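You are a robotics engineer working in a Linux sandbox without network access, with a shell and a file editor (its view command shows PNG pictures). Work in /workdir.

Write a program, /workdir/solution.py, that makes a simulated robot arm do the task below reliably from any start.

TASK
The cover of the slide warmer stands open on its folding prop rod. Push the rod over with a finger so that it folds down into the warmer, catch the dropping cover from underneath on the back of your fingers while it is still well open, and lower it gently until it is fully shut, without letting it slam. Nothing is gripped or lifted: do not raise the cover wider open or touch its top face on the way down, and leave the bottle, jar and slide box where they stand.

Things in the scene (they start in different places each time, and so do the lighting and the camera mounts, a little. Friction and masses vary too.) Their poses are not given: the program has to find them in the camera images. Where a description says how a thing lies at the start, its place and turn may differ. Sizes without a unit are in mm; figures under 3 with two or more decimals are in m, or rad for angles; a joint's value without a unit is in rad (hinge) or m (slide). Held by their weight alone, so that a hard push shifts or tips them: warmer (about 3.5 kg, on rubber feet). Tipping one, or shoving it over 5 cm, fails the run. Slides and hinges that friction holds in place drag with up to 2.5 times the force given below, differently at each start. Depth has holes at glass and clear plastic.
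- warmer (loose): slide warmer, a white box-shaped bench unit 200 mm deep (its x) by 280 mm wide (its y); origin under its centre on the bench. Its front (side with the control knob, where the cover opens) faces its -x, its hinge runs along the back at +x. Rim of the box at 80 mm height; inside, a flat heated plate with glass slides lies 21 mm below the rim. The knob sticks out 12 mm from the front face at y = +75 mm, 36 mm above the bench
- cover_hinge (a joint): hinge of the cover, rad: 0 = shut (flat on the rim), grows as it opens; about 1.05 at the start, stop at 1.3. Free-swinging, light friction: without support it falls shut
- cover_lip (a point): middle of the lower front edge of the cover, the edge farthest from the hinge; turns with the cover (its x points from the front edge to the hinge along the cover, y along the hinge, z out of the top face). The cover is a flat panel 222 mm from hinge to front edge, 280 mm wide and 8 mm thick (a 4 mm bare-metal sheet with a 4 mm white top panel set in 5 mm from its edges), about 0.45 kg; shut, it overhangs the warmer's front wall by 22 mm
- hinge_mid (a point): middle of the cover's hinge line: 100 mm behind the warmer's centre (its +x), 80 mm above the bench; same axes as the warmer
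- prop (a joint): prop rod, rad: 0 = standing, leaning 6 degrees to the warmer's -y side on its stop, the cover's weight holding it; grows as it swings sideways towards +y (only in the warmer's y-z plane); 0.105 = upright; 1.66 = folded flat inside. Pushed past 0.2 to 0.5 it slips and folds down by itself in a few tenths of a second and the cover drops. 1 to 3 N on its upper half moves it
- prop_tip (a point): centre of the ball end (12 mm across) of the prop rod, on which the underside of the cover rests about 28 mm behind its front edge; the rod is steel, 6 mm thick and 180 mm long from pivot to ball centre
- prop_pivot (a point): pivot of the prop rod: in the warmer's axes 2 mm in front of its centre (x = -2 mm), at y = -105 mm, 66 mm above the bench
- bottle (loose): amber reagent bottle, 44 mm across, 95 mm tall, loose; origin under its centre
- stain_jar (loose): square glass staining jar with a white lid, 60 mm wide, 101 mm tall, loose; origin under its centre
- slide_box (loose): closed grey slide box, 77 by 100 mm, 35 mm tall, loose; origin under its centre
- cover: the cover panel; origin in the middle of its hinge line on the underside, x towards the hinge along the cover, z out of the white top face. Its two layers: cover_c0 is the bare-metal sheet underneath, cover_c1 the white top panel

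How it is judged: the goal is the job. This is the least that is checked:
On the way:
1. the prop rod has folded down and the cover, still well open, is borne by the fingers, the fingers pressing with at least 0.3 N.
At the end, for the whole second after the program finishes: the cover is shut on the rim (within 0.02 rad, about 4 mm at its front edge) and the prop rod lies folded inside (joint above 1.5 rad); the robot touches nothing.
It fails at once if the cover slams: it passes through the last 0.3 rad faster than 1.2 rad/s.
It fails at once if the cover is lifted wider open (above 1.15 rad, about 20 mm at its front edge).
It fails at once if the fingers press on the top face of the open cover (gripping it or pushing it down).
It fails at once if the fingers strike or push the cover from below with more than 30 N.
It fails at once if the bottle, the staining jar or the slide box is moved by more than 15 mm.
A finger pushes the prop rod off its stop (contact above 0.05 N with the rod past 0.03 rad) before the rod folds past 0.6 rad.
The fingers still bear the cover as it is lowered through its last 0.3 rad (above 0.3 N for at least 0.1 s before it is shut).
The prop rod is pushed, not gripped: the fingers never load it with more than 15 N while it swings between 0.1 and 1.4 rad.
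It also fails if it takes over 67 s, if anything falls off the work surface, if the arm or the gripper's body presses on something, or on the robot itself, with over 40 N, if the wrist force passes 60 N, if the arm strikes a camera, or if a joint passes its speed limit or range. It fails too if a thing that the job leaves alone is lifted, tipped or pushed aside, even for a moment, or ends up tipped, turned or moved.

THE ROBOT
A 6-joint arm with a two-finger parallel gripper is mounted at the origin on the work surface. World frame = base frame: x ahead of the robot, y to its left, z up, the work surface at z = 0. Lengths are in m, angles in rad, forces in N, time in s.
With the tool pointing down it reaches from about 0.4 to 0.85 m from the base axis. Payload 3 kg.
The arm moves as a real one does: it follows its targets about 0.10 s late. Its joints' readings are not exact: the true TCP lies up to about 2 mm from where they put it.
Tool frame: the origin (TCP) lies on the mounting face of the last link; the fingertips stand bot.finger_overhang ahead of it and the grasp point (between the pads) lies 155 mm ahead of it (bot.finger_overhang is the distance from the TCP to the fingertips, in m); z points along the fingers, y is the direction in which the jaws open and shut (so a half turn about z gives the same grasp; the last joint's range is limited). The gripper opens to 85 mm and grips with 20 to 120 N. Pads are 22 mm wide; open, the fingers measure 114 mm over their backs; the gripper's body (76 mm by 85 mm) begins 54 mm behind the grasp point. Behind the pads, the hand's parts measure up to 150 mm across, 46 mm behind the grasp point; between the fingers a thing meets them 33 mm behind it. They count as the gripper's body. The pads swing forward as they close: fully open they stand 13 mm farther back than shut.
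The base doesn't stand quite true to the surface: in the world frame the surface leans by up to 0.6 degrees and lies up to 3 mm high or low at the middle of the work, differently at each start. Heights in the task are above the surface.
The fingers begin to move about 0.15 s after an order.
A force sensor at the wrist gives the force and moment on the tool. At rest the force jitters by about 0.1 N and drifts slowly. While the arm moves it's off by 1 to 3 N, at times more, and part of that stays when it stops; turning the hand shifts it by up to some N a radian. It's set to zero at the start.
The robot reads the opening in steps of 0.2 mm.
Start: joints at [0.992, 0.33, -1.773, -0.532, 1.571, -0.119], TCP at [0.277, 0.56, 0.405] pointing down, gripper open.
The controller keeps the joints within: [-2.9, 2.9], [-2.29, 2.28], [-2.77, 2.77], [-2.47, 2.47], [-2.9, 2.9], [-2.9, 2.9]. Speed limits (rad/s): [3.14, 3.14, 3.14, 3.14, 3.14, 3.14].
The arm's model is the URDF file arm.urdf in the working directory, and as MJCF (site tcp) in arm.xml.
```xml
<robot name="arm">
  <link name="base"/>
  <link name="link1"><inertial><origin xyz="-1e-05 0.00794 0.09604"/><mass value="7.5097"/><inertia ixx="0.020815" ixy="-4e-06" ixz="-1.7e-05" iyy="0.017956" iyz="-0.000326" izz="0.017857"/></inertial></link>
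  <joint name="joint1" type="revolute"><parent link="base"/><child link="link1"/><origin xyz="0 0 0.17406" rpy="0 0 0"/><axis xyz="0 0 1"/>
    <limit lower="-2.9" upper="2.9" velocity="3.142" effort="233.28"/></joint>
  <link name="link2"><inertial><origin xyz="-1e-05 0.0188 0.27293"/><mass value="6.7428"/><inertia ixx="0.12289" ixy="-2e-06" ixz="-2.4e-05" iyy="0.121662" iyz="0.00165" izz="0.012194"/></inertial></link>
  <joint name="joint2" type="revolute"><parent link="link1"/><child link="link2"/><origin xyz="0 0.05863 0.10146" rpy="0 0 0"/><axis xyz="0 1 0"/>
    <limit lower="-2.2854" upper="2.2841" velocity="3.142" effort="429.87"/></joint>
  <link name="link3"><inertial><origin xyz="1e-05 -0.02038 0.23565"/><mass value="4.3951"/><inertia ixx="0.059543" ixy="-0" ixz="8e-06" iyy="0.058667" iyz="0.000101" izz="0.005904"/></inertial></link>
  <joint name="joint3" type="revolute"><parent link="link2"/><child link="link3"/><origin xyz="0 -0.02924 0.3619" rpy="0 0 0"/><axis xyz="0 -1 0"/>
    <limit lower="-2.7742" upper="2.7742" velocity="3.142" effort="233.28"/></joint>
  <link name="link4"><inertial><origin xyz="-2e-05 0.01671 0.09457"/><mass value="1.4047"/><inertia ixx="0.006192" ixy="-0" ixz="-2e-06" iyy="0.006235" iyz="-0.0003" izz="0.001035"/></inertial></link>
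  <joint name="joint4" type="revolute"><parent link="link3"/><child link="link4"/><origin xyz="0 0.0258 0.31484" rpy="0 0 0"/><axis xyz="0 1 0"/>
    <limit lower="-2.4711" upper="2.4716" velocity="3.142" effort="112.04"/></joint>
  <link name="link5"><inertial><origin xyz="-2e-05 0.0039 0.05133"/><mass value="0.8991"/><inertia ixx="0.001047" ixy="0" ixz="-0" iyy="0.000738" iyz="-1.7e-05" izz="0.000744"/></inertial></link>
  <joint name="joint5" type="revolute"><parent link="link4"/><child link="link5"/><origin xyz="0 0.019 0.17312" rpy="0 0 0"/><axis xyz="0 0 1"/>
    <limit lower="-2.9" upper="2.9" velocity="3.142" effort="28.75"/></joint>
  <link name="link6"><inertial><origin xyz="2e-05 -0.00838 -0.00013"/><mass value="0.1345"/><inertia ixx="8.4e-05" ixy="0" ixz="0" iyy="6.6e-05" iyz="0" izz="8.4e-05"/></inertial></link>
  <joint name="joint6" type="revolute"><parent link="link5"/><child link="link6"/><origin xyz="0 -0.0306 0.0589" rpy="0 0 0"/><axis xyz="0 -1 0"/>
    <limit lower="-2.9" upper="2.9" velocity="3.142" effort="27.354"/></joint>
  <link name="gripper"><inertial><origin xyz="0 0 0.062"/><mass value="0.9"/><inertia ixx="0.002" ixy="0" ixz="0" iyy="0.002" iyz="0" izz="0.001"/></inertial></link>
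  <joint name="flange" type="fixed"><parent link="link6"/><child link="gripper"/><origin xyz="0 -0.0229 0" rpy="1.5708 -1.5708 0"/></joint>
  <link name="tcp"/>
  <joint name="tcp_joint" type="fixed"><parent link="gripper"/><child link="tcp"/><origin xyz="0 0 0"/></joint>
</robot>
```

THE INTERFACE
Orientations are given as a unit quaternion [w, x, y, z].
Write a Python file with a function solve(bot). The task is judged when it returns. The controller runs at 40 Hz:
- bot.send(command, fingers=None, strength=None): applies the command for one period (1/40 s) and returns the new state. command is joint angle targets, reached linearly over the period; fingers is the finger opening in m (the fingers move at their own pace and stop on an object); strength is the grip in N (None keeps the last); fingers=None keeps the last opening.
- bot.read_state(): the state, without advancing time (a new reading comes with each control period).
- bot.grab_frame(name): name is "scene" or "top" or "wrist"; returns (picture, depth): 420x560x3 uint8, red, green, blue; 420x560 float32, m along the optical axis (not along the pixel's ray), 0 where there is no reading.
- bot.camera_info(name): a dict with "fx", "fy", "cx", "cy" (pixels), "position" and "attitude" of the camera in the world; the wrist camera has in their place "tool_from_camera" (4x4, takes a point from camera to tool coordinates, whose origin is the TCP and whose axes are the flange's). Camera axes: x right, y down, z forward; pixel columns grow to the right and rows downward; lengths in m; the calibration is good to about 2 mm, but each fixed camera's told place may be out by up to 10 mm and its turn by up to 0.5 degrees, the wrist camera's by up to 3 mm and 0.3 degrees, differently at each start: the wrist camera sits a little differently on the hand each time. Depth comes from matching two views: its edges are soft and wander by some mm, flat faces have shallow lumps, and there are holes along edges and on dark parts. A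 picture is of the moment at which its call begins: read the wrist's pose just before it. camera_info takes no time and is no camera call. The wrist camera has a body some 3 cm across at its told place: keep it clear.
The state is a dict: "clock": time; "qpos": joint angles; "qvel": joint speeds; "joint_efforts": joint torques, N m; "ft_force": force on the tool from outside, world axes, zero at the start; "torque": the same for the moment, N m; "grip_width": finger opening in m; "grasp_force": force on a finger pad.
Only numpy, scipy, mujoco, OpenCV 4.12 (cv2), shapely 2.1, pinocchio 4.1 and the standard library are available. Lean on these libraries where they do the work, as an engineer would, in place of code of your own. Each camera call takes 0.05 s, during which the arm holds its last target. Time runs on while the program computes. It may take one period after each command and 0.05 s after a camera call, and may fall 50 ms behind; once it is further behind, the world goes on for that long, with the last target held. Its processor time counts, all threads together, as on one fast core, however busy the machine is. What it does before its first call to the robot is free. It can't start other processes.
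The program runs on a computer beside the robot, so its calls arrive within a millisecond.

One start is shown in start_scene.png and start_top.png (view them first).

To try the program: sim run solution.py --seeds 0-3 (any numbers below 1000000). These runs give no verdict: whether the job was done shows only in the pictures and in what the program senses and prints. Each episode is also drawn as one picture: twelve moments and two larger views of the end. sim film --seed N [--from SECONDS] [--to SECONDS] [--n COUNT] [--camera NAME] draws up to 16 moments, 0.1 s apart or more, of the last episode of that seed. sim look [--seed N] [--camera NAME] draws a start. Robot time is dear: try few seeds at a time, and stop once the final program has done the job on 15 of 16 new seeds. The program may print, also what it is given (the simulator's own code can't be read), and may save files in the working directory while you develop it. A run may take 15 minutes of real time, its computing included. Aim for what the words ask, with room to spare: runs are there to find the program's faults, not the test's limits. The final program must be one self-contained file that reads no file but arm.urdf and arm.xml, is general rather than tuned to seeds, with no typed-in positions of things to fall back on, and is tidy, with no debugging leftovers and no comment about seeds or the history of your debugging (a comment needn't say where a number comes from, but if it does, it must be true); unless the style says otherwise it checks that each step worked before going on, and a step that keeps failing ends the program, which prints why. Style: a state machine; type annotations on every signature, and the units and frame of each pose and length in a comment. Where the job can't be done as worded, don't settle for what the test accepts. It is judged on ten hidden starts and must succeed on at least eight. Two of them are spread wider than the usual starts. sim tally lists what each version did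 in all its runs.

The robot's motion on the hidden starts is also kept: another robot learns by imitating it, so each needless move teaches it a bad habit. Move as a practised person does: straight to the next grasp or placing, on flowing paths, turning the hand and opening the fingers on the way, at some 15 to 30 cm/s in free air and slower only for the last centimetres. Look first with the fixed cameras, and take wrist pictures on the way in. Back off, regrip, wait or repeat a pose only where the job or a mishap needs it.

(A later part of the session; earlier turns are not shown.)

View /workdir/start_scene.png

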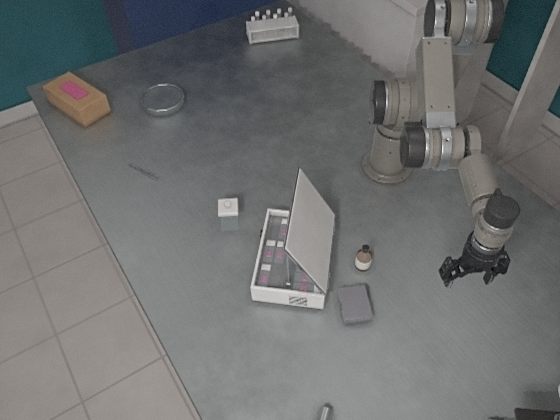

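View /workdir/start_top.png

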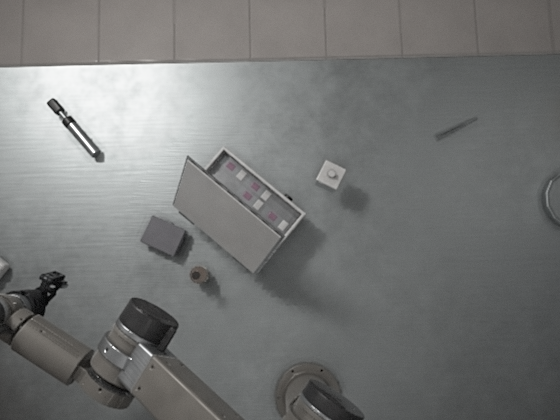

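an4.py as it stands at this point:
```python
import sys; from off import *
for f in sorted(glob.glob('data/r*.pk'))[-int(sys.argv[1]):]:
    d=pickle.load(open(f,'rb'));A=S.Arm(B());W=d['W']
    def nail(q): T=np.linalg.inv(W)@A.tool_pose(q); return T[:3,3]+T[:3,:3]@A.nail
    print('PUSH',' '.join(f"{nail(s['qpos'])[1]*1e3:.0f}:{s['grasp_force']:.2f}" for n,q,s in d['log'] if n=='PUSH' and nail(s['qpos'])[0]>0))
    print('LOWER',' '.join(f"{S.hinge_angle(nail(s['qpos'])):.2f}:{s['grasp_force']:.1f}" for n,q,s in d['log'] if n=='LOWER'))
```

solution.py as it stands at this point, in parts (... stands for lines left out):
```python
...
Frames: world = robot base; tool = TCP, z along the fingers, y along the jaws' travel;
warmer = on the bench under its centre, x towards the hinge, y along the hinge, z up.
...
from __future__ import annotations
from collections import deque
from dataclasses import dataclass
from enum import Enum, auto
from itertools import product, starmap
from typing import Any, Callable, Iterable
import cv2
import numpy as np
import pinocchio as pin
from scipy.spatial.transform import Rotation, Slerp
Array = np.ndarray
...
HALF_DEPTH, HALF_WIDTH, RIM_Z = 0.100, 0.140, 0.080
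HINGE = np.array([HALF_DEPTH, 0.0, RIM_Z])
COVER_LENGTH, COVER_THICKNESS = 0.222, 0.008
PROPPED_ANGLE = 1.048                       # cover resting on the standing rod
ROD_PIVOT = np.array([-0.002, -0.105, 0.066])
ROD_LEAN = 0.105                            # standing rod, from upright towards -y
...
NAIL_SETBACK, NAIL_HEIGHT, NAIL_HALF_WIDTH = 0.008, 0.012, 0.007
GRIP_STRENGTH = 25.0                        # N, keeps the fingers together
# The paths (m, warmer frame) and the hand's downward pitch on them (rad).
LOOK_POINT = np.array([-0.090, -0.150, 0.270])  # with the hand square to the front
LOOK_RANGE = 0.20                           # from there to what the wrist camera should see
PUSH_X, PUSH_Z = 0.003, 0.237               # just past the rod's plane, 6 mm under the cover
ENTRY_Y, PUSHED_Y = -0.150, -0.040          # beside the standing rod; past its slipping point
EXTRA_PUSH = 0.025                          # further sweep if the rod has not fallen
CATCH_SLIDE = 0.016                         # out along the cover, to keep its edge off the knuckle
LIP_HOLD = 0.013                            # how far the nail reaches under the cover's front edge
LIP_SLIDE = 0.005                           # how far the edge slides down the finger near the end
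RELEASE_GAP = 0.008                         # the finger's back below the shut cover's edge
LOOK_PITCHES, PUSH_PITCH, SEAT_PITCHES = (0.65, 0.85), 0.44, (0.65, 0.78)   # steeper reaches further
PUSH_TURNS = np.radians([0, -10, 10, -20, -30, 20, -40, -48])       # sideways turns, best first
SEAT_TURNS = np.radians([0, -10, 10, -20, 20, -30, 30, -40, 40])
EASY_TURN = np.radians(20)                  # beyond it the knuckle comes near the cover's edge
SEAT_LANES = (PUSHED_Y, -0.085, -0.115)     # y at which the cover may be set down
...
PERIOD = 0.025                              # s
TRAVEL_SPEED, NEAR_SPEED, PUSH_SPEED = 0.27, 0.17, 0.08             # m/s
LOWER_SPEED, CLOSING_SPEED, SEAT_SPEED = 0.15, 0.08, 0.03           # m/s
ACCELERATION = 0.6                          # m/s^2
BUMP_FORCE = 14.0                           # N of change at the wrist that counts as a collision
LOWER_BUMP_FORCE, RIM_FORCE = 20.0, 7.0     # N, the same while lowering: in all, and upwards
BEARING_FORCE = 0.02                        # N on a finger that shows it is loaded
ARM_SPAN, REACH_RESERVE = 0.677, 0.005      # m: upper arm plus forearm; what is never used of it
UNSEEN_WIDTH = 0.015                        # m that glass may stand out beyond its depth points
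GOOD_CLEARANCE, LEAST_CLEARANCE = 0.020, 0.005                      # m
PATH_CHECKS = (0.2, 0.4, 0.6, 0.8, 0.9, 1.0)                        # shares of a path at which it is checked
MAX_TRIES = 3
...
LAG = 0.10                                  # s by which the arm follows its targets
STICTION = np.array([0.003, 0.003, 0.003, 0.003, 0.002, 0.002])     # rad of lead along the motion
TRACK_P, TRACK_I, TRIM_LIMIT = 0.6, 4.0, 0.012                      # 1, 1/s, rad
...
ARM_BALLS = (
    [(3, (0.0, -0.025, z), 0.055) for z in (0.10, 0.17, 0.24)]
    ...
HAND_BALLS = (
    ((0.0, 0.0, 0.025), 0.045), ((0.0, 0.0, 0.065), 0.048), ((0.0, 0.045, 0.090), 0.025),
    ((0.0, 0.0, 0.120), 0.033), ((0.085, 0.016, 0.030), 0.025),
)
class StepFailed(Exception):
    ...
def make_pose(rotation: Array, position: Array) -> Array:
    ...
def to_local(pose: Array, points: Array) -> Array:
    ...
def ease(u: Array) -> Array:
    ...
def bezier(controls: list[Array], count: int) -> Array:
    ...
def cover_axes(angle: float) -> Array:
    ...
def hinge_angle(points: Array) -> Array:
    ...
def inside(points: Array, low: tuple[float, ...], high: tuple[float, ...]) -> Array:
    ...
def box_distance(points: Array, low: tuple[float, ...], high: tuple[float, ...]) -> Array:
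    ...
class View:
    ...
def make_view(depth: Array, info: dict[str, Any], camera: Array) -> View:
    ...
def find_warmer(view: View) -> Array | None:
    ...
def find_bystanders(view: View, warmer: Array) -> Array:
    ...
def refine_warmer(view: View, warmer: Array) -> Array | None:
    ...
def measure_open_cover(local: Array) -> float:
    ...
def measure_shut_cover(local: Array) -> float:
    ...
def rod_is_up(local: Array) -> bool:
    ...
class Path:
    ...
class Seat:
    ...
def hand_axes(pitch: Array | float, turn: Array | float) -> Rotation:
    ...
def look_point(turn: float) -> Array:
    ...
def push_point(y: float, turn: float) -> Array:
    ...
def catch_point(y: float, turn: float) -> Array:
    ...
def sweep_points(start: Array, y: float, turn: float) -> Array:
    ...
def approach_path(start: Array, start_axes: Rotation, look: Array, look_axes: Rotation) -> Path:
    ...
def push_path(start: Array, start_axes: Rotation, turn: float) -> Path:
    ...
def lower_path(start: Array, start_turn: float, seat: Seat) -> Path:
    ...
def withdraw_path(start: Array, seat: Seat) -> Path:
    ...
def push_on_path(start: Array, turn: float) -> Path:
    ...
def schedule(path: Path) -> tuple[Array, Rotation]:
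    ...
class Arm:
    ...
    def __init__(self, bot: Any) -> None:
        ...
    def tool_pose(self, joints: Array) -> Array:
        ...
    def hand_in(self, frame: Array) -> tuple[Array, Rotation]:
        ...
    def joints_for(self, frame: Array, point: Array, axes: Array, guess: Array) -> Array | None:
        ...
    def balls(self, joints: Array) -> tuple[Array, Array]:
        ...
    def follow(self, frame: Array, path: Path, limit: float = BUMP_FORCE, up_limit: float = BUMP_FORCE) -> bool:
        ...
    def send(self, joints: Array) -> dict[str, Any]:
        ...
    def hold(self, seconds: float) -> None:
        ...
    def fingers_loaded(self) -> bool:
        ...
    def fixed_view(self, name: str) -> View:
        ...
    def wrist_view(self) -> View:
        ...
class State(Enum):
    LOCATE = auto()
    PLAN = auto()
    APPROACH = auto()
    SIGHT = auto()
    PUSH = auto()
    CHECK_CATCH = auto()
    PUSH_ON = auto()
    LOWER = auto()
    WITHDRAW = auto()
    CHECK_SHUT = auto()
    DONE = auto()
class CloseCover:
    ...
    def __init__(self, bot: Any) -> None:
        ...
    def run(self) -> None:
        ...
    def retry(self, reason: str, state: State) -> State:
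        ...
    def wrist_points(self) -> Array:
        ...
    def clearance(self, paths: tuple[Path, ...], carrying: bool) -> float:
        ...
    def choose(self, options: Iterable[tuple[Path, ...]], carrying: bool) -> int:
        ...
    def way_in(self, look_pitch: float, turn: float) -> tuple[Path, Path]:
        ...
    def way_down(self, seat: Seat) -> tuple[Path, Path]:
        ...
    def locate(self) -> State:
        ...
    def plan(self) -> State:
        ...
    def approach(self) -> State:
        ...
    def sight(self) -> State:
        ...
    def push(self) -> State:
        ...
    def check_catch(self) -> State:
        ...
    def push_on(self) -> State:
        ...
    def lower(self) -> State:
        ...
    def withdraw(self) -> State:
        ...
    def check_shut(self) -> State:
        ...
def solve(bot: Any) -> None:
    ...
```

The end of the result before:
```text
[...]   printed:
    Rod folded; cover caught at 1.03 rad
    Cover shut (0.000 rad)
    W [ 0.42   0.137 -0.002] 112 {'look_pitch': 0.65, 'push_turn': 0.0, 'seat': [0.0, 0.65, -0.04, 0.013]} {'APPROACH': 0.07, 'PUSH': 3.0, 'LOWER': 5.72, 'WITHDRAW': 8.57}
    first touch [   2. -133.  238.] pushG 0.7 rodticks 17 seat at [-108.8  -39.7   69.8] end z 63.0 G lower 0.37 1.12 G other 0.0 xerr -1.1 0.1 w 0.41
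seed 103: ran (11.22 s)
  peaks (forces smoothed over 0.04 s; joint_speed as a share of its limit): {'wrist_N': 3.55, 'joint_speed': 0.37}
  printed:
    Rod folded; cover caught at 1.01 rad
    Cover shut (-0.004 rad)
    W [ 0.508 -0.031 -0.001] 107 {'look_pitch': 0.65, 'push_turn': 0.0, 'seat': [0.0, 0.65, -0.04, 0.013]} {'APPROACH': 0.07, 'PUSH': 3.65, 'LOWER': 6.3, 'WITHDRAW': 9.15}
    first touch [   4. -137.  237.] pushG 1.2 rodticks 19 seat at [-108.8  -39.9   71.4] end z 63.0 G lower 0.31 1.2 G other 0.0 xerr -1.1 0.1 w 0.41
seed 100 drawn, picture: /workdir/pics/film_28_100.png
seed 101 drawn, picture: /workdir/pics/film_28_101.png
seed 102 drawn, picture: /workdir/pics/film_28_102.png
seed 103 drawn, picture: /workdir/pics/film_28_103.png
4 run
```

```bash
cd /workdir; sed -i 's/nail(s\[.qpos.\])\[0\]>0/nail(s["qpos"])[0]>-.012/' an4.py; python3 an4.py 4 | grep PUSH; ls -l data/r* | wc -l; sim film --seed 101 --from 4.8 --to 9.6 --n 16 --camera wrist
```

View /workdir/pics/part_101_0.png

```text
PUSH -165:0.00 -165:0.00 -164:0.00 -163:0.00 -162:0.00 -161:0.00 -160:0.00 -158:0.00 -157:0.00 -156:0.00 -154:0.00 -152:0.00 -150:0.00 -148:0.00 -146:0.00 -144:0.00 -142:0.00 -139:0.00 -137:0.00 -135:0.00 -133:0.23 -131:0.21 -129:0.20 -127:0.20 -125:0.19 -123:0.19 -121:0.18 -119:0.17 -117:0.17 -115:0.16 -113:0.14 -111:0.10 -109:0.08 -107:0.07 -105:0.06 -103:0.06 -101:0.05 -99:0.05 -98:0.04 -96:0.04 -94:0.05 -91:0.03 -89:0.02 -87:0.01 -85:0.01 -83:0.00 -81:0.00 -79:0.00 -77:0.00 -75:0.00 -73:0.00 -71:0.00 -69:0.00 -67:0.67 -65:0.57 -63:0.55 -61:0.54 -59:0.54 -57:0.54 -55:0.54 -53:0.54 -51:0.54 -49:0.54 -48:0.59 -46:0.54 -45:0.57 -43:0.61 -42:0.73 -41:0.71 -40:0.58 -39:0.52 -40:0.51 -40:0.50 -40:0.50
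PUSH -165:0.00 -165:0.00 -164:0.00 -163:0.00 -162:0.00 -161:0.00 -160:0.00 -159:0.00 -158:0.00 -157:0.00 -155:0.00 -153:0.00 -152:0.00 -150:0.00 -148:0.00 -145:0.00 -143:0.00 -141:0.00 -139:0.00 -137:0.20 -135:0.28 -133:0.28 -131:0.27 -129:0.27 -127:0.26 -125:0.25 -123:0.24 -121:0.24 -119:0.23 -117:0.21 -114:0.17 -112:0.12 -110:0.08 -108:0.04 -106:0.04 -104:0.04 -102:0.04 -100:0.03 -98:0.03 -96:0.02 -94:0.02 -92:0.01 -90:0.01 -88:0.00 -86:0.00 -84:0.00 -82:0.00 -80:0.00 -78:0.00 -76:0.00 -74:0.00 -71:0.00 -69:0.00 -67:0.00 -65:0.42 -63:0.44 -61:0.48 -59:0.50 -57:0.59 -55:0.70 -53:1.02 -51:1.14 -49:0.86 -48:0.33 -47:0.51 -45:0.80 -44:1.12 -42:1.15 -41:1.16 -39:1.20 -39:1.13 -38:1.12 -38:1.05 -39:0.98
PUSH -164:0.00 -164:0.00 -163:0.00 -162:0.00 -161:0.00 -161:0.00 -160:0.00 -159:0.00 -158:0.00 -157:0.00 -155:0.00 -153:0.00 -151:0.00 -149:0.00 -147:0.00 -145:0.00 -143:0.00 -141:0.00 -139:0.00 -137:0.30 -135:0.24 -133:0.23 -131:0.22 -129:0.22 -127:0.21 -125:0.20 -123:0.19 -121:0.19 -119:0.19 -117:0.17 -115:0.14 -113:0.10 -111:0.06 -109:0.04 -107:0.04 -105:0.03 -103:0.03 -101:0.02 -99:0.02 -97:0.01 -95:0.00 -93:0.00 -91:0.00 -89:0.00 -87:0.00 -85:0.00 -83:0.00 -81:0.00 -79:0.00 -77:0.00 -75:0.00 -73:0.00 -71:2.80 -69:0.56 -67:0.47 -65:0.45 -63:0.73 -61:1.09 -59:1.07 -57:1.06 -55:1.05 -53:1.06 -51:1.05 -50:1.06 -48:1.04 -46:1.05 -45:1.05 -43:1.02 -42:0.95 -41:0.52 -40:0.47 -39:0.44 -39:0.51 -39:0.96
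PUSH -164:0.00 -163:0.00 -163:0.00 -162:0.00 -161:0.00 -161:0.00 -160:0.00 -158:0.00 -157:0.00 -155:0.00 -153:0.00 -152:0.00 -150:0.00 -148:0.00 -146:0.00 -144:0.00 -142:0.00 -140:0.00 -137:0.30 -135:0.26 -133:0.26 -131:0.25 -129:0.25 -127:0.24 -125:0.23 -123:0.22 -121:0.22 -119:0.22 -117:0.20 -115:0.16 -113:0.12 -111:0.07 -109:0.03 -107:0.03 -105:0.03 -103:0.02 -101:0.02 -99:0.02 -97:0.01 -95:0.01 -93:0.00 -91:0.00 -89:0.00 -87:0.00 -85:0.00 -83:0.00 -80:0.00 -78:0.00 -76:0.00 -74:0.00 -72:1.83 -70:0.34 -68:0.35 -66:0.37 -64:0.43 -62:0.60 -60:0.84 -58:1.09 -56:1.15 -54:1.13 -52:1.14 -51:0.98 -49:0.57 -47:0.73 -46:1.13 -45:1.10 -43:1.10 -41:1.09 -40:1.03 -39:0.84 -38:0.70 -38:0.80 -39:1.04
12
picture: /workdir/pics/part_1_101.png
```

```text
The path /workdir/pics/part_101_0.png does not exist. Please provide a valid path.
```

View /workdir/pics/part_1_101.png

```bash
cd /workdir; sed -i 's/^LIP_HOLD = 0.013/LIP_HOLD = 0.012/' solution.py; cat solution.py
```

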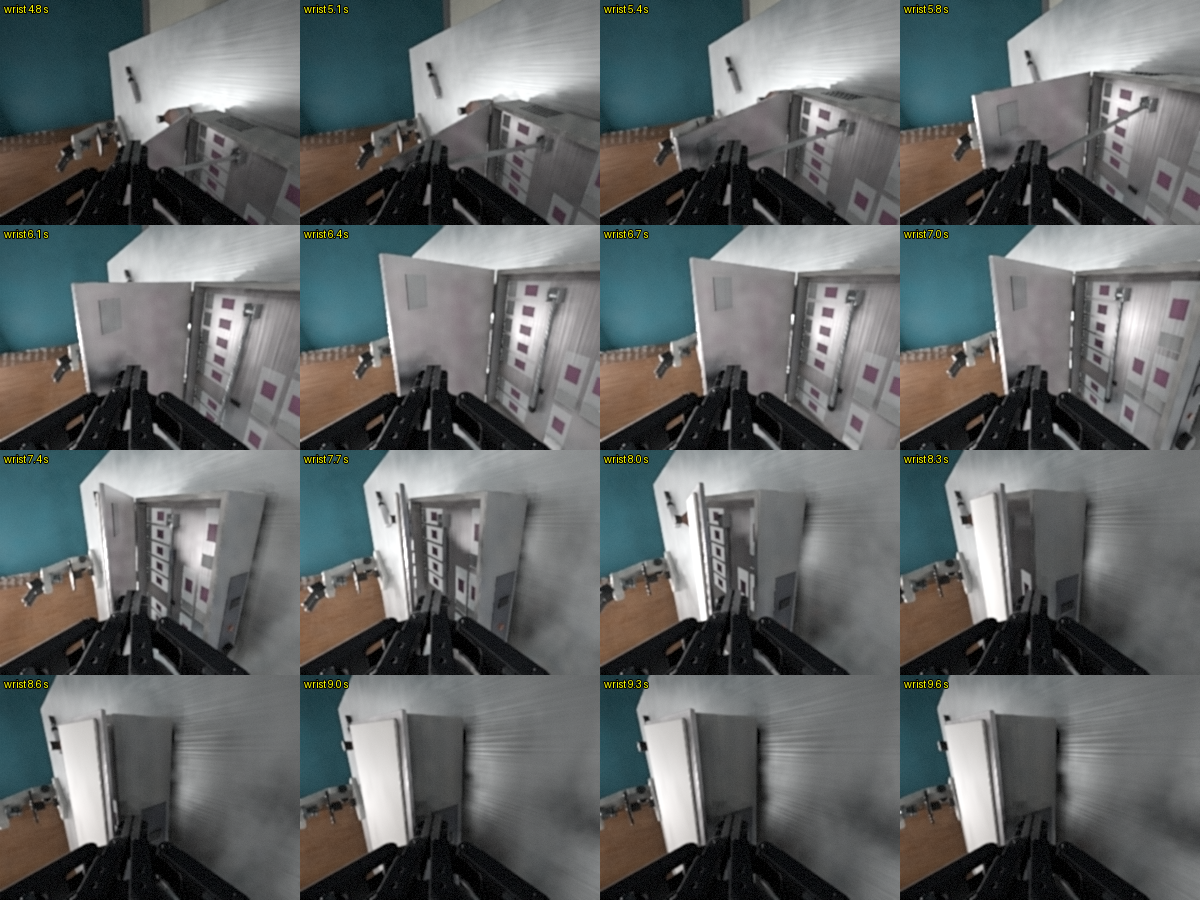

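```text
"""Fold the slide warmer's prop rod, catch the cover on the back of the fingers and lower it shut.

The shut fingers reach in from the front with the jaw axis upright, so that a finger's back faces
the cover. They sweep the rod over just beneath the cover, take the cover as it drops, and follow
its arc down until it sits on the rim and they are free below its overhang.

Units: m, rad, s, N. A pose is a 4x4 matrix that takes points from the named frame to the world.
Frames: world = robot base; tool = TCP, z along the fingers, y along the jaws' travel;
warmer = on the bench under its centre, x towards the hinge, y along the hinge, z up.
"""
from __future__ import annotations

from collections import deque
from dataclasses import dataclass
from enum import Enum, auto
from itertools import product, starmap
from typing import Any, Callable, Iterable

import cv2
import numpy as np
import pinocchio as pin
from scipy.spatial.transform import Rotation, Slerp

Array = np.ndarray

# The warmer (m and rad, warmer frame).
HALF_DEPTH, HALF_WIDTH, RIM_Z = 0.100, 0.140, 0.080
HINGE = np.array([HALF_DEPTH, 0.0, RIM_Z])
COVER_LENGTH, COVER_THICKNESS = 0.222, 0.008
PROPPED_ANGLE = 1.048                       # cover resting on the standing rod
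ROD_PIVOT = np.array([-0.002, -0.105, 0.066])
ROD_LEAN = 0.105                            # standing rod, from upright towards -y

# The hand (m, tool frame). The "nail" is the middle of the front edge of the upper finger's
# back; the paths below are the nail's.
NAIL_SETBACK, NAIL_HEIGHT, NAIL_HALF_WIDTH = 0.008, 0.012, 0.007
GRIP_STRENGTH = 25.0                        # N, keeps the fingers together

# The paths (m, warmer frame) and the hand's downward pitch on them (rad).
LOOK_POINT = np.array([-0.090, -0.150, 0.270])  # with the hand square to the front
LOOK_RANGE = 0.20                           # from there to what the wrist camera should see
PUSH_X, PUSH_Z = 0.003, 0.237               # just past the rod's plane, 6 mm under the cover
ENTRY_Y, PUSHED_Y = -0.150, -0.040          # beside the standing rod; past its slipping point
EXTRA_PUSH = 0.025                          # further sweep if the rod has not fallen
CATCH_SLIDE = 0.016                         # out along the cover, to keep its edge off the knuckle
LIP_HOLD = 0.012                            # how far the nail reaches under the cover's front edge
LIP_SLIDE = 0.005                           # how far the edge slides down the finger near the end
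RELEASE_GAP = 0.008                         # the finger's back below the shut cover's edge
LOOK_PITCHES, PUSH_PITCH, SEAT_PITCHES = (0.65, 0.85), 0.44, (0.65, 0.78)   # steeper reaches further
PUSH_TURNS = np.radians([0, -10, 10, -20, -30, 20, -40, -48])       # sideways turns, best first
SEAT_TURNS = np.radians([0, -10, 10, -20, 20, -30, 30, -40, 40])
EASY_TURN = np.radians(20)                  # beyond it the knuckle comes near the cover's edge
SEAT_LANES = (PUSHED_Y, -0.085, -0.115)     # y at which the cover may be set down

# Motion and checks.
PERIOD = 0.025                              # s
TRAVEL_SPEED, NEAR_SPEED, PUSH_SPEED = 0.27, 0.17, 0.08             # m/s
LOWER_SPEED, CLOSING_SPEED, SEAT_SPEED = 0.15, 0.08, 0.03           # m/s
ACCELERATION = 0.6                          # m/s^2
BUMP_FORCE = 14.0                           # N of change at the wrist that counts as a collision
LOWER_BUMP_FORCE, RIM_FORCE = 20.0, 7.0     # N, the same while lowering: in all, and upwards
BEARING_FORCE = 0.02                        # N on a finger that shows it is loaded
ARM_SPAN, REACH_RESERVE = 0.677, 0.005      # m: upper arm plus forearm; what is never used of it
UNSEEN_WIDTH = 0.015                        # m that glass may stand out beyond its depth points
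GOOD_CLEARANCE, LEAST_CLEARANCE = 0.020, 0.005                      # m
PATH_CHECKS = (0.2, 0.4, 0.6, 0.8, 0.9, 1.0)                        # shares of a path at which it is checked
MAX_TRIES = 3

# The joints stick for about 0.01 rad when they reverse; an outer loop takes that up.
LAG = 0.10                                  # s by which the arm follows its targets
STICTION = np.array([0.003, 0.003, 0.003, 0.003, 0.002, 0.002])     # rad of lead along the motion
TRACK_P, TRACK_I, TRIM_LIMIT = 0.6, 4.0, 0.012                      # 1, 1/s, rad

# Balls that enclose the arm: (joint number, centre in that joint's frame in m, radius in m).
ARM_BALLS = (
    [(3, (0.0, -0.025, z), 0.055) for z in (0.10, 0.17, 0.24)]
    + [(4, (0.0, y, 0.0), 0.055) for y in (-0.10, -0.06, -0.02, 0.02)]
    + [(4, (0.0, 0.019, z), 0.042) for z in (0.07, 0.11, 0.15, 0.19)]
    + [(6, (0.0, y, 0.0), 0.042) for y in (0.07, 0.03, -0.01)]
)
# Balls that enclose the gripper's body and the camera: (centre in m, tool frame, radius in m).
HAND_BALLS = (
    ((0.0, 0.0, 0.025), 0.045), ((0.0, 0.0, 0.065), 0.048), ((0.0, 0.045, 0.090), 0.025),
    ((0.0, 0.0, 0.120), 0.033), ((0.085, 0.016, 0.030), 0.025),
)


class StepFailed(Exception):
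    """A step cannot be done; the message says why."""


# ---------------------------------------------------------------- geometry

def make_pose(rotation: Array, position: Array) -> Array:
    """Pose from a 3x3 rotation and a position (m)."""
    pose = np.eye(4)
    pose[:3, :3], pose[:3, 3] = rotation, position
    return pose


def to_local(pose: Array, points: Array) -> Array:
    """World points (m) in the frame of the pose."""
    return (points - pose[:3, 3]) @ pose[:3, :3]


def ease(u: Array) -> Array:
    """Smooth step from 0 at u <= 0 to 1 at u >= 1."""
    u = np.clip(u, 0.0, 1.0)
    return u * u * (3.0 - 2.0 * u)


def bezier(controls: list[Array], count: int) -> Array:
    """Points (m, in the frame of the control points) along a Bezier curve."""
    u = np.linspace(0.0, 1.0, count)[:, None]
    while len(controls) > 1:
        controls = [(1.0 - u) * a + u * b for a, b in zip(controls, controls[1:])]
    return controls[0]


def cover_axes(angle: float) -> Array:
    """Axes of the cover at an opening angle (rad), as columns in the warmer frame."""
    return pin.rpy.rpyToMatrix(0.0, angle, 0.0)


def hinge_angle(points: Array) -> Array:
    """Angle (rad) about the hinge, above the rim, of points (m, warmer frame)."""
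    return np.arctan2(points[..., 2] - HINGE[2], HINGE[0] - points[..., 0])


def inside(points: Array, low: tuple[float, ...], high: tuple[float, ...]) -> Array:
    """Mask of the points within a box (m, all in one frame)."""
    return np.all((points > low) & (points < high), axis=-1)


def box_distance(points: Array, low: tuple[float, ...], high: tuple[float, ...]) -> Array:
    """Distance (m) from points to a box (m, all in one frame)."""
    return np.linalg.norm(points - np.clip(points, low, high), axis=-1)


# ---------------------------------------------------------------- perception

@dataclass
class View:
    """One depth picture as a grid; NaN where there is no reading."""
    points: Array       # m, world frame
    normals: Array      # unit vectors facing the camera, world frame


def make_view(depth: Array, info: dict[str, Any], camera: Array) -> View:
    """Half-resolution view from a depth picture (m) and the camera's pose."""
    z = depth[::2, ::2].astype(float)
    z[z <= 0.0] = np.nan
    v, u = np.mgrid[:depth.shape[0]:2, :depth.shape[1]:2]
    rays = np.dstack([(u - info["cx"]) / info["fx"] * z, (v - info["cy"]) / info["fy"] * z, z])
    grid = rays @ camera[:3, :3].T + camera[:3, 3]
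    normals = np.cross(grid[4:, 2:-2] - grid[:-4, 2:-2], grid[2:-2, 4:] - grid[2:-2, :-4])
    normals /= np.linalg.norm(normals, axis=2, keepdims=True) + 1e-12
    return View(grid[2:-2, 2:-2], normals)


def find_warmer(view: View) -> Array | None:
    """Rough pose of the warmer from the sloping top face of its cover in a fixed view."""
    height = view.points[..., 2]
    sloping = ((np.abs(view.normals[..., 2] - np.cos(PROPPED_ANGLE)) < 0.2)
               & (height > RIM_Z + 0.01) & (height < RIM_Z + COVER_LENGTH))
    joined = cv2.morphologyEx(sloping.astype(np.uint8), cv2.MORPH_CLOSE, np.ones((3, 3), np.uint8))
    _, labels, stats, _ = cv2.connectedComponentsWithStats(joined)
    raised = view.points[height > RIM_Z + 0.035]
    for label in 1 + np.argsort(-stats[1:, cv2.CC_STAT_AREA])[:4]:
        patch = view.points[(labels == label) & sloping]
        if len(patch) < 250:
            continue
        centre = patch.mean(axis=0)
        normal = np.linalg.svd(patch - centre, full_matrices=False)[2][2]
        normal *= np.sign(normal[2])
        axes = pin.rpy.rpyToMatrix(0.0, 0.0, np.arctan2(normal[1], normal[0]))
        offsets = raised - centre
        on_face = (np.abs(offsets @ normal) < 0.006) & (np.linalg.norm(offsets, axis=1) < 0.22)
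        if on_face.sum() < 250 or abs(np.arccos(normal[2]) - PROPPED_ANGLE) > 0.12:
            continue
        left, right = np.percentile(raised[on_face] @ axes[:, 1], [1, 99])
        if abs(right - left - 2.0 * HALF_WIDTH) > 0.04:
            continue
        to_hinge = ((centre[2] - RIM_Z) * np.cos(PROPPED_ANGLE) - COVER_THICKNESS) / np.sin(PROPPED_ANGLE)
        origin = [centre @ axes[:, 0] + to_hinge - HALF_DEPTH, (left + right) / 2.0, 0.0]
        return make_pose(axes, axes @ origin)
    return None


def find_bystanders(view: View, warmer: Array) -> Array:
    """Top points (m, warmer frame) of the things that stand before and beside the warmer."""
    local = to_local(warmer, view.points)
    mask = (inside(local, (-0.50, -0.40, 0.02), (HALF_DEPTH, 0.35, 0.13))
            & ~inside(local, (-HALF_DEPTH - 0.03, -HALF_WIDTH - 0.03, 0.0), (1.0, HALF_WIDTH + 0.03, 1.0)))
    solid = cv2.morphologyEx(mask.astype(np.uint8), cv2.MORPH_OPEN, np.ones((2, 2), np.uint8))
    return local[mask & (solid > 0)]


def refine_warmer(view: View, warmer: Array) -> Array | None:
    """Pose of the propped warmer, fitted point-to-plane to a wrist view from a rough pose."""
    near = inside(to_local(warmer, view.points), (-0.25, -0.28, -0.03), (0.13, 0.16, 0.30))
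    points, normals = view.points[near], view.normals[near]
    ex, ey, ez = np.eye(3)
    rod_side = np.array([0.0, np.cos(ROD_LEAN), np.sin(ROD_LEAN)])
    # Per face, warmer frame: outward normal, a point on it, the box in which it is sought (m).
    faces = {
        "bench": (ez, 0.0 * ez, (-0.25, -0.28, -1.0), (0.10, 0.05, 1.0)),
        "front": (-ex, -HALF_DEPTH * ex, (-1.0, -0.130, 0.02), (1.0, -0.010, 0.072)),
        "side": (-ey, -HALF_WIDTH * ey, (-0.09, -1.0, 0.015), (0.09, 1.0, 0.050)),
        "cover": (-cover_axes(PROPPED_ANGLE)[:, 2], HINGE, (-1.0, -0.130, 0.10), (1.0, 0.130, 0.26)),
        "rod": (rod_side, ROD_PIVOT, (-0.025, -1.0, 0.10), (0.015, 1.0, 0.185)),
    }
    seen: set[str] = set()
    for gate in (0.030, 0.030, 0.012, 0.005):       # m
        local, facing = to_local(warmer, points), normals @ warmer[:3, :3]
        hessian, gradient, seen = 1e-7 * np.eye(6), np.zeros(6), set()
        for name, (normal, anchor, low, high) in faces.items():
            error = (local - anchor) @ normal
            index = np.flatnonzero((np.abs(error) < gate) & ((name == "rod") | (facing @ normal > 0.8)))
            index = index[inside(local[index], low, high)]
            if len(index) < (15 if name == "rod" else 100):
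                continue
            seen.add(name)
            rows = np.hstack([np.tile(normal, (len(index), 1)), np.cross(local[index], normal)])
            weight = 1.0 / max(len(index), 400)
            hessian += weight * rows.T @ rows
            gradient += weight * rows.T @ error[index]
        step = np.linalg.solve(hessian, gradient)
        warmer = warmer @ make_pose(pin.exp3(step[3:]), step[:3])
    return warmer if {"bench", "front", "cover"} <= seen and seen & {"side", "rod"} else None


def measure_open_cover(local: Array) -> float:
    """Opening (rad) of a well open cover from points (m, warmer frame); NaN if it is not seen."""
    points = local[inside(local, (-0.10, -0.13, RIM_Z + 0.02), (0.08, 0.13, 0.20))]
    return float(np.median(hinge_angle(points))) if len(points) > 100 else np.nan


def measure_shut_cover(local: Array) -> float:
    """Opening (rad) of the cover from points on its top (m, warmer frame); NaN if it is not seen."""
    points = local[inside(local, (-0.11, -0.13, 0.04), (0.0, 0.13, 0.30))]
    points = points - (0.0, 0.0, COVER_THICKNESS)
    return float(np.median(hinge_angle(points))) if len(points) > 100 else np.nan


def rod_is_up(local: Array) -> bool:
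    """Whether points (m, warmer frame) show the rod sticking out above the rim."""
    in_plane = inside(local, (ROD_PIVOT[0] - 0.008, -0.13, RIM_Z + 0.005), (ROD_PIVOT[0] + 0.006, 0.08, 0.17))
    return bool(in_plane.sum() > 25)


# ---------------------------------------------------------------- paths

@dataclass
class Path:
    """A densely sampled path of the hand."""
    points: Array       # nail, m, warmer frame
    axes: Rotation      # tool axes, warmer frame
    speeds: Array       # speed limit of the nail, m/s


@dataclass
class Seat:
    """How the hand holds the cover as it reaches the rim."""
    turn: float                 # rad
    pitch: float                # rad
    lane: float                 # m, warmer y
    hold: float = LIP_HOLD      # m from the cover's front edge to the nail


def hand_axes(pitch: Array | float, turn: Array | float) -> Rotation:
    """Tool axes (warmer frame) pointing at the front, pitched down and turned sideways (rad).

    The turn is about the normal of the finger's back, which thus stays parallel to the hinge.
    The camera is on the warmer's -y side.
    """
    level = Rotation.from_matrix([[0.0, 0.0, 1.0], [-1.0, 0.0, 0.0], [0.0, -1.0, 0.0]])
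    pitch, turn = np.broadcast_arrays(pitch, turn)
    return Rotation.from_euler("YZ", np.stack([pitch, turn], axis=-1)) * level


def look_point(turn: float) -> Array:
    """Nail (m, warmer frame) at which a hand with this turn (rad) has the rod and front in view."""
    return LOOK_POINT + (0.0, LOOK_RANGE * max(-np.sin(turn), 0.0), 0.0)


def push_point(y: float, turn: float) -> Array:
    """Nail (m, warmer frame) at a place y (m) along the sweep, for a turn (rad) of the hand."""
    backwards = np.array([-np.cos(PUSH_PITCH), 0.0, np.sin(PUSH_PITCH)])
    return np.array([PUSH_X, y, PUSH_Z]) - NAIL_HALF_WIDTH * np.sin(turn) * backwards


def catch_point(y: float, turn: float) -> Array:
    """Nail (m, warmer frame) bearing the cover after a sweep to y (m) with a turn (rad)."""
    point = push_point(y, turn)
    return point - CATCH_SLIDE * cover_axes(float(hinge_angle(point)))[:, 0]


def sweep_points(start: Array, y: float, turn: float) -> Array:
    """Nail points (m, warmer frame) from the start across the rod's plane to y (m) and out to the catch."""
    curve = bezier([push_point(y - 0.015, turn), push_point(y, turn), catch_point(y, turn)], 15)
    return np.vstack([np.linspace(start, curve[0], 30, endpoint=False), curve])


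def approach_path(start: Array, start_axes: Rotation, look: Array, look_axes: Rotation) -> Path:
< truncated lines 306-392 >
....data, joints)
        return self.data.oMf[self.tcp].homogeneous

    def hand_in(self, frame: Array) -> tuple[Array, Rotation]:
        """Commanded nail point (m) and tool axes in the frame of a pose."""
        tool = np.linalg.inv(frame) @ self.tool_pose(self.target)
        return tool[:3, 3] + tool[:3, :3] @ self.nail, Rotation.from_matrix(tool[:3, :3])

    def joints_for(self, frame: Array, point: Array, axes: Array, guess: Array) -> Array | None:
        """Joint angles (rad) for a nail point (m) and 3x3 tool axes in the frame of a pose."""
        goal = pin.SE3(frame @ make_pose(axes, point - axes @ self.nail))
        joints = guess.copy()
        for _ in range(30):
            pin.framesForwardKinematics(self.model, self.data, joints)
            error = pin.log6(self.data.oMf[self.tcp].actInv(goal)).vector
            if np.abs(error).max() < 2e-5:
                within = (joints > self.model.lowerPositionLimit + 0.05) & (joints < self.model.upperPositionLimit - 0.05)
                return joints if within.all() else None
            jacobian = pin.computeFrameJacobian(self.model, self.data, joints, self.tcp)
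            step = jacobian.T @ np.linalg.solve(jacobian @ jacobian.T + 1e-5 * np.eye(6), error)
            joints += step * min(1.0, 0.3 / np.abs(step).max())
        return None

    def balls(self, joints: Array) -> tuple[Array, Array]:
        """Centres (m, world frame) and radii (m) of the arm's balls, then the hand's."""
        tool = pin.SE3(self.tool_pose(joints))
        centres = [self.data.oMi[joint].act(np.array(centre)) for joint, centre, _ in ARM_BALLS]
        centres += [tool.act(np.array(centre)) for centre, _ in HAND_BALLS]
        return np.array(centres), np.array([ball[-1] for ball in (*ARM_BALLS, *HAND_BALLS)])

    def follow(self, frame: Array, path: Path, limit: float = BUMP_FORCE, up_limit: float = BUMP_FORCE) -> bool:
        """Drive along a path in the frame of a pose.

        If the wrist force changes by more than `limit`, or upwards by more than `up_limit` (N),
        stop short and return False.
        """
        points, axes = schedule(path)
        rest_force = self.bot.read_state()["ft_force"]
        sent = [self.target]
        bumps = 0
        for point, matrix in zip(points, axes.as_matrix()):
            joints = self.joints_for(frame, point, matrix, self.target)
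            if joints is None or np.abs(joints - self.target).max() > 2.5 * PERIOD:
                raise StepFailed("the path leaves the arm's reach")
            state = self.send(joints)
            sent.append(joints)
            force = state["ft_force"] - rest_force      # N, world axes
            bumps = bumps + 1 if np.linalg.norm(force) > limit or force[2] > up_limit else 0
            if bumps >= 2:
                for earlier in sent[-3:-12:-2]:     # the arm lags, so undo the last targets
                    self.send(earlier)
                self.hold(0.2)
                return False
        return True

    def send(self, joints: Array) -> dict[str, Any]:
        """Track joint angles (rad) for one period, with the fingers shut."""
        state = self.bot.read_state()
        self.history.append((state["clock"], self.target))
        times, targets = zip(*self.history)
        due = np.array([np.interp(state["clock"] - LAG, times, column) for column in np.transpose(targets)])
        error = due - state["qpos"]
        self.lead = np.clip(self.lead + 4.0 * (joints - self.target), -STICTION, STICTION)
        self.trim = np.clip(self.trim + TRACK_I * PERIOD * error, -TRIM_LIMIT, TRIM_LIMIT)
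        self.target = joints
        state = self.bot.send(joints + self.lead + self.trim + TRACK_P * error, fingers=0.0, strength=GRIP_STRENGTH)
        self.history.append((state["clock"], joints))
        return state

    def hold(self, seconds: float) -> None:
        """Stay at the last target."""
        for _ in range(round(seconds / PERIOD)):
            self.send(self.target)

    def fingers_loaded(self) -> bool:
        """Whether something presses on the fingers."""
        return bool(self.bot.read_state()["grasp_force"] > BEARING_FORCE)

    def fixed_view(self, name: str) -> View:
        """View from the fixed camera of that name."""
        info = self.bot.camera_info(name)
        axes = Rotation.from_quat(np.roll(info["attitude"], -1)).as_matrix()
        return make_view(self.bot.grab_frame(name)[1], info, make_pose(axes, info["position"]))

    def wrist_view(self) -> View:
        """View from the wrist camera, without the hand's own parts."""
        info = self.bot.camera_info("wrist")
        tool = self.tool_pose(np.array(self.bot.read_state()["qpos"]))
        view = make_view(self.bot.grab_frame("wrist")[1], info, tool @ info["tool_from_camera"])
        own = inside(to_local(tool, view.points), (-0.03, -0.08, 0.0), (0.04, 0.08, self.nail[2] + 0.015))
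        view.points[own] = np.nan
        return view


# ---------------------------------------------------------------- the task

class State(Enum):
    LOCATE = auto()
    PLAN = auto()
    APPROACH = auto()
    SIGHT = auto()
    PUSH = auto()
    CHECK_CATCH = auto()
    PUSH_ON = auto()
    LOWER = auto()
    WITHDRAW = auto()
    CHECK_SHUT = auto()
    DONE = auto()


class CloseCover:
    """The state machine: each step checks its own outcome and returns the next state."""

    def __init__(self, bot: Any) -> None:
        self.arm = Arm(bot)
        self.warmer = np.eye(4)                 # pose of the warmer, set by LOCATE and SIGHT
        self.bystanders = np.empty((0, 3))      # m, warmer frame
        self.look_pitch, self.push_turn = LOOK_PITCHES[0], 0.0      # rad, set by PLAN
        self.seat = Seat(0.0, SEAT_PITCHES[0], PUSHED_Y)            # set by PLAN
        self.state = State.LOCATE
        self.setbacks = dict.fromkeys(State, 0)

    def run(self) -> None:
        """Step through the states until the job is done or a step has failed for good."""
        steps: dict[State, Callable[[], State]] = {
            State.LOCATE: self.locate, State.PLAN: self.plan, State.APPROACH: self.approach,
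            State.SIGHT: self.sight, State.PUSH: self.push, State.CHECK_CATCH: self.check_catch,
            State.PUSH_ON: self.push_on, State.LOWER: self.lower, State.WITHDRAW: self.withdraw,
            State.CHECK_SHUT: self.check_shut,
        }
        try:
            while self.state is not State.DONE:
                self.state = steps[self.state]()
        except StepFailed as failure:
            print(f"Stopped in {self.state.name}: {failure}")

    def retry(self, reason: str, state: State) -> State:
        """Count a setback of the current step and go on with `state`, unless it keeps failing."""
        self.setbacks[self.state] += 1
        if self.setbacks[self.state] >= MAX_TRIES:
            raise StepFailed(reason)
        print(f"{self.state.name}: {reason}; trying again")
        return state

    def wrist_points(self) -> Array:
        """What the wrist camera sees now (m, warmer frame)."""
        return to_local(self.warmer, self.arm.wrist_view().points).reshape(-1, 3)

    def clearance(self, paths: tuple[Path, ...], carrying: bool) -> float:
        """Least gap (m) along paths to the surroundings or the end of the arm's reach; -inf beyond it.

        `carrying` says that the cover moves with the nail instead of standing on its rod.
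        """
        least, joints = np.inf, self.arm.target.copy()
        joints[0] = np.arctan2(self.warmer[1, 3], self.warmer[0, 3])
        arm_only = slice(len(ARM_BALLS))
        for path, index in [(path, round(share * (len(path.points) - 1))) for path in paths for share in PATH_CHECKS]:
            joints = self.arm.joints_for(self.warmer, path.points[index], path.axes[index].as_matrix(), joints)
            if joints is None:
                return -np.inf
            centres, radii = self.arm.balls(joints)
            local = to_local(self.warmer, centres)
            gaps = local[:, 2].copy()
            if len(self.bystanders):
                offsets = local[:, None] - self.bystanders
                offsets[..., 2] = np.maximum(offsets[..., 2], 0.0)
                gaps = np.minimum(gaps, np.linalg.norm(offsets, axis=2).min(axis=1) - UNSEEN_WIDTH)
            opening = max(float(hinge_angle(path.points[index])), 0.0) if carrying else PROPPED_ANGLE
            to_box = box_distance(local, (-HALF_DEPTH, -HALF_WIDTH, 0.0), (HALF_DEPTH, HALF_WIDTH, RIM_Z))
            to_cover = box_distance((local - HINGE) @ cover_axes(opening), (-COVER_LENGTH, -HALF_WIDTH, 0.0),
                                    (0.0, HALF_WIDTH, COVER_THICKNESS))
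            gaps[arm_only] = np.minimum(gaps, np.minimum(to_box, to_cover))[arm_only]
            spare_reach = ARM_SPAN * (1.0 - np.cos(joints[2] / 2.0)) - REACH_RESERVE
            least = min(least, spare_reach, float((gaps - radii).min()))
        return least

    def choose(self, options: Iterable[tuple[Path, ...]], carrying: bool) -> int:
        """Index of the first option with room to spare, or else of the roomiest."""
        gaps = []
        for paths in options:
            gaps.append(self.clearance(paths, carrying))
            if gaps[-1] >= GOOD_CLEARANCE:
                break
        if max(gaps) < LEAST_CLEARANCE:
            raise StepFailed("no way to the cover is within reach and clear of the other things")
        return int(np.argmax(gaps))

    def way_in(self, look_pitch: float, turn: float) -> tuple[Path, Path]:
        """The approach and the push for a pitch at the look point and a turn of the hand (rad)."""
        look = look_point(turn), hand_axes(look_pitch, turn)
        return approach_path(*self.arm.hand_in(self.warmer), *look), push_path(*look, turn)

    def way_down(self, seat: Seat) -> tuple[Path, Path]:
        """The lowering and the withdrawal for one way of holding the cover at the rim."""
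        lowering = lower_path(catch_point(PUSHED_Y, self.push_turn), self.push_turn, seat)
        return lowering, withdraw_path(lowering.points[-1], seat)

    def locate(self) -> State:
        """Find the warmer and the things around it with the fixed cameras."""
        top = self.arm.fixed_view("top")
        warmer = find_warmer(top)
        if warmer is None:
            warmer = find_warmer(self.arm.fixed_view("scene"))
        if warmer is None:
            return self.retry("no propped cover in the fixed cameras' pictures", State.LOCATE)
        self.warmer, self.bystanders = warmer, find_bystanders(top, warmer)
        return State.PLAN

    def plan(self) -> State:
        """Choose the hand's attitudes and the lane that keep the arm within reach and clear."""
        ways_in = list(product(LOOK_PITCHES, PUSH_TURNS))
        self.look_pitch, self.push_turn = ways_in[self.choose(starmap(self.way_in, ways_in), carrying=False)]
        liked = np.clip(self.push_turn, -EASY_TURN, EASY_TURN)
        turns = SEAT_TURNS[np.argsort(np.abs(SEAT_TURNS - liked).round(3), kind="stable")]
        seats = [Seat(turn, pitch, lane) for pitch, turn, lane in product(SEAT_PITCHES, turns, SEAT_LANES)]
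        self.seat = seats[self.choose(map(self.way_down, seats), carrying=True)]
        return State.APPROACH

    def approach(self) -> State:
        """Swing over the cover to its front, shutting the fingers on the way."""
        if not self.arm.follow(self.warmer, self.way_in(self.look_pitch, self.push_turn)[0]):
            raise StepFailed("the hand met something on the way to the warmer")
        if self.arm.bot.read_state()["grip_width"] > 0.005:
            raise StepFailed("the fingers did not shut")
        return State.SIGHT

    def sight(self) -> State:
        """Fix the warmer's pose with the wrist camera where the hand turns in towards the rod."""
        warmer = refine_warmer(self.arm.wrist_view(), self.warmer)
        if warmer is None:
            self.arm.hold(0.15)
            return self.retry("the wrist picture does not match the warmer", State.SIGHT)
        self.warmer = warmer
        return State.PUSH

    def push(self) -> State:
        """Reach in beside the rod and sweep it over, just beneath the cover."""
        if not self.arm.follow(self.warmer, push_path(*self.arm.hand_in(self.warmer), self.push_turn)):
            raise StepFailed("the fingers met something stiffer than the rod")
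        return State.CHECK_CATCH

    def check_catch(self) -> State:
        """See that the rod has folded and the cover lies on the fingers."""
        for _ in range(5):
            local = self.wrist_points()
            if not rod_is_up(local):
                break
            self.arm.hold(0.1)
        else:
            return self.retry("the rod has not folded", State.PUSH_ON)
        opening = measure_open_cover(local)
        if not (self.arm.fingers_loaded() and abs(opening - hinge_angle(self.arm.hand_in(self.warmer)[0])) < 0.08):
            self.arm.hold(0.2)
            return self.retry("the cover does not lie on the fingers", State.CHECK_CATCH)
        print(f"Rod folded; cover caught at {opening:.2f} rad")
        return State.LOWER

    def push_on(self) -> State:
        """Sweep a little further after a rod that has not fallen."""
        if not self.arm.follow(self.warmer, push_on_path(self.arm.hand_in(self.warmer)[0], self.push_turn)):
            raise StepFailed("the rod is jammed")
        return State.CHECK_CATCH

    def lower(self) -> State:
        """Let the cover down on to the rim; if the fingertips meet the rim, hold it further out."""
        nail, _ = self.arm.hand_in(self.warmer)
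        turn = self.seat.turn if self.setbacks[State.LOWER] else self.push_turn
        if self.arm.follow(self.warmer, lower_path(nail, turn, self.seat), LOWER_BUMP_FORCE, RIM_FORCE):
            return State.WITHDRAW
        if hinge_angle(self.arm.hand_in(self.warmer)[0]) > 0.2:
            raise StepFailed("the hand met something while lowering the cover")
        self.seat.hold -= 0.004
        return self.retry("the fingertips met the rim", State.LOWER)

    def withdraw(self) -> State:
        """Draw the fingers out from under the overhang."""
        if not self.arm.follow(self.warmer, withdraw_path(self.arm.hand_in(self.warmer)[0], self.seat)):
            raise StepFailed("the hand met something while drawing back")
        return State.CHECK_SHUT

    def check_shut(self) -> State:
        """See that the cover lies flat on the rim."""
        opening = measure_shut_cover(self.wrist_points())
        if self.arm.fingers_loaded() or not abs(opening) < 0.02:
            self.arm.hold(0.2)
            return self.retry(f"the cover is not shut and free of the fingers ({opening:.3f} rad)", State.CHECK_SHUT)
        print(f"Cover shut ({opening:.3f} rad)")
        return State.DONE


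def solve(bot: Any) -> None:
    """Close the slide warmer's cover."""
    CloseCover(bot).run()
```

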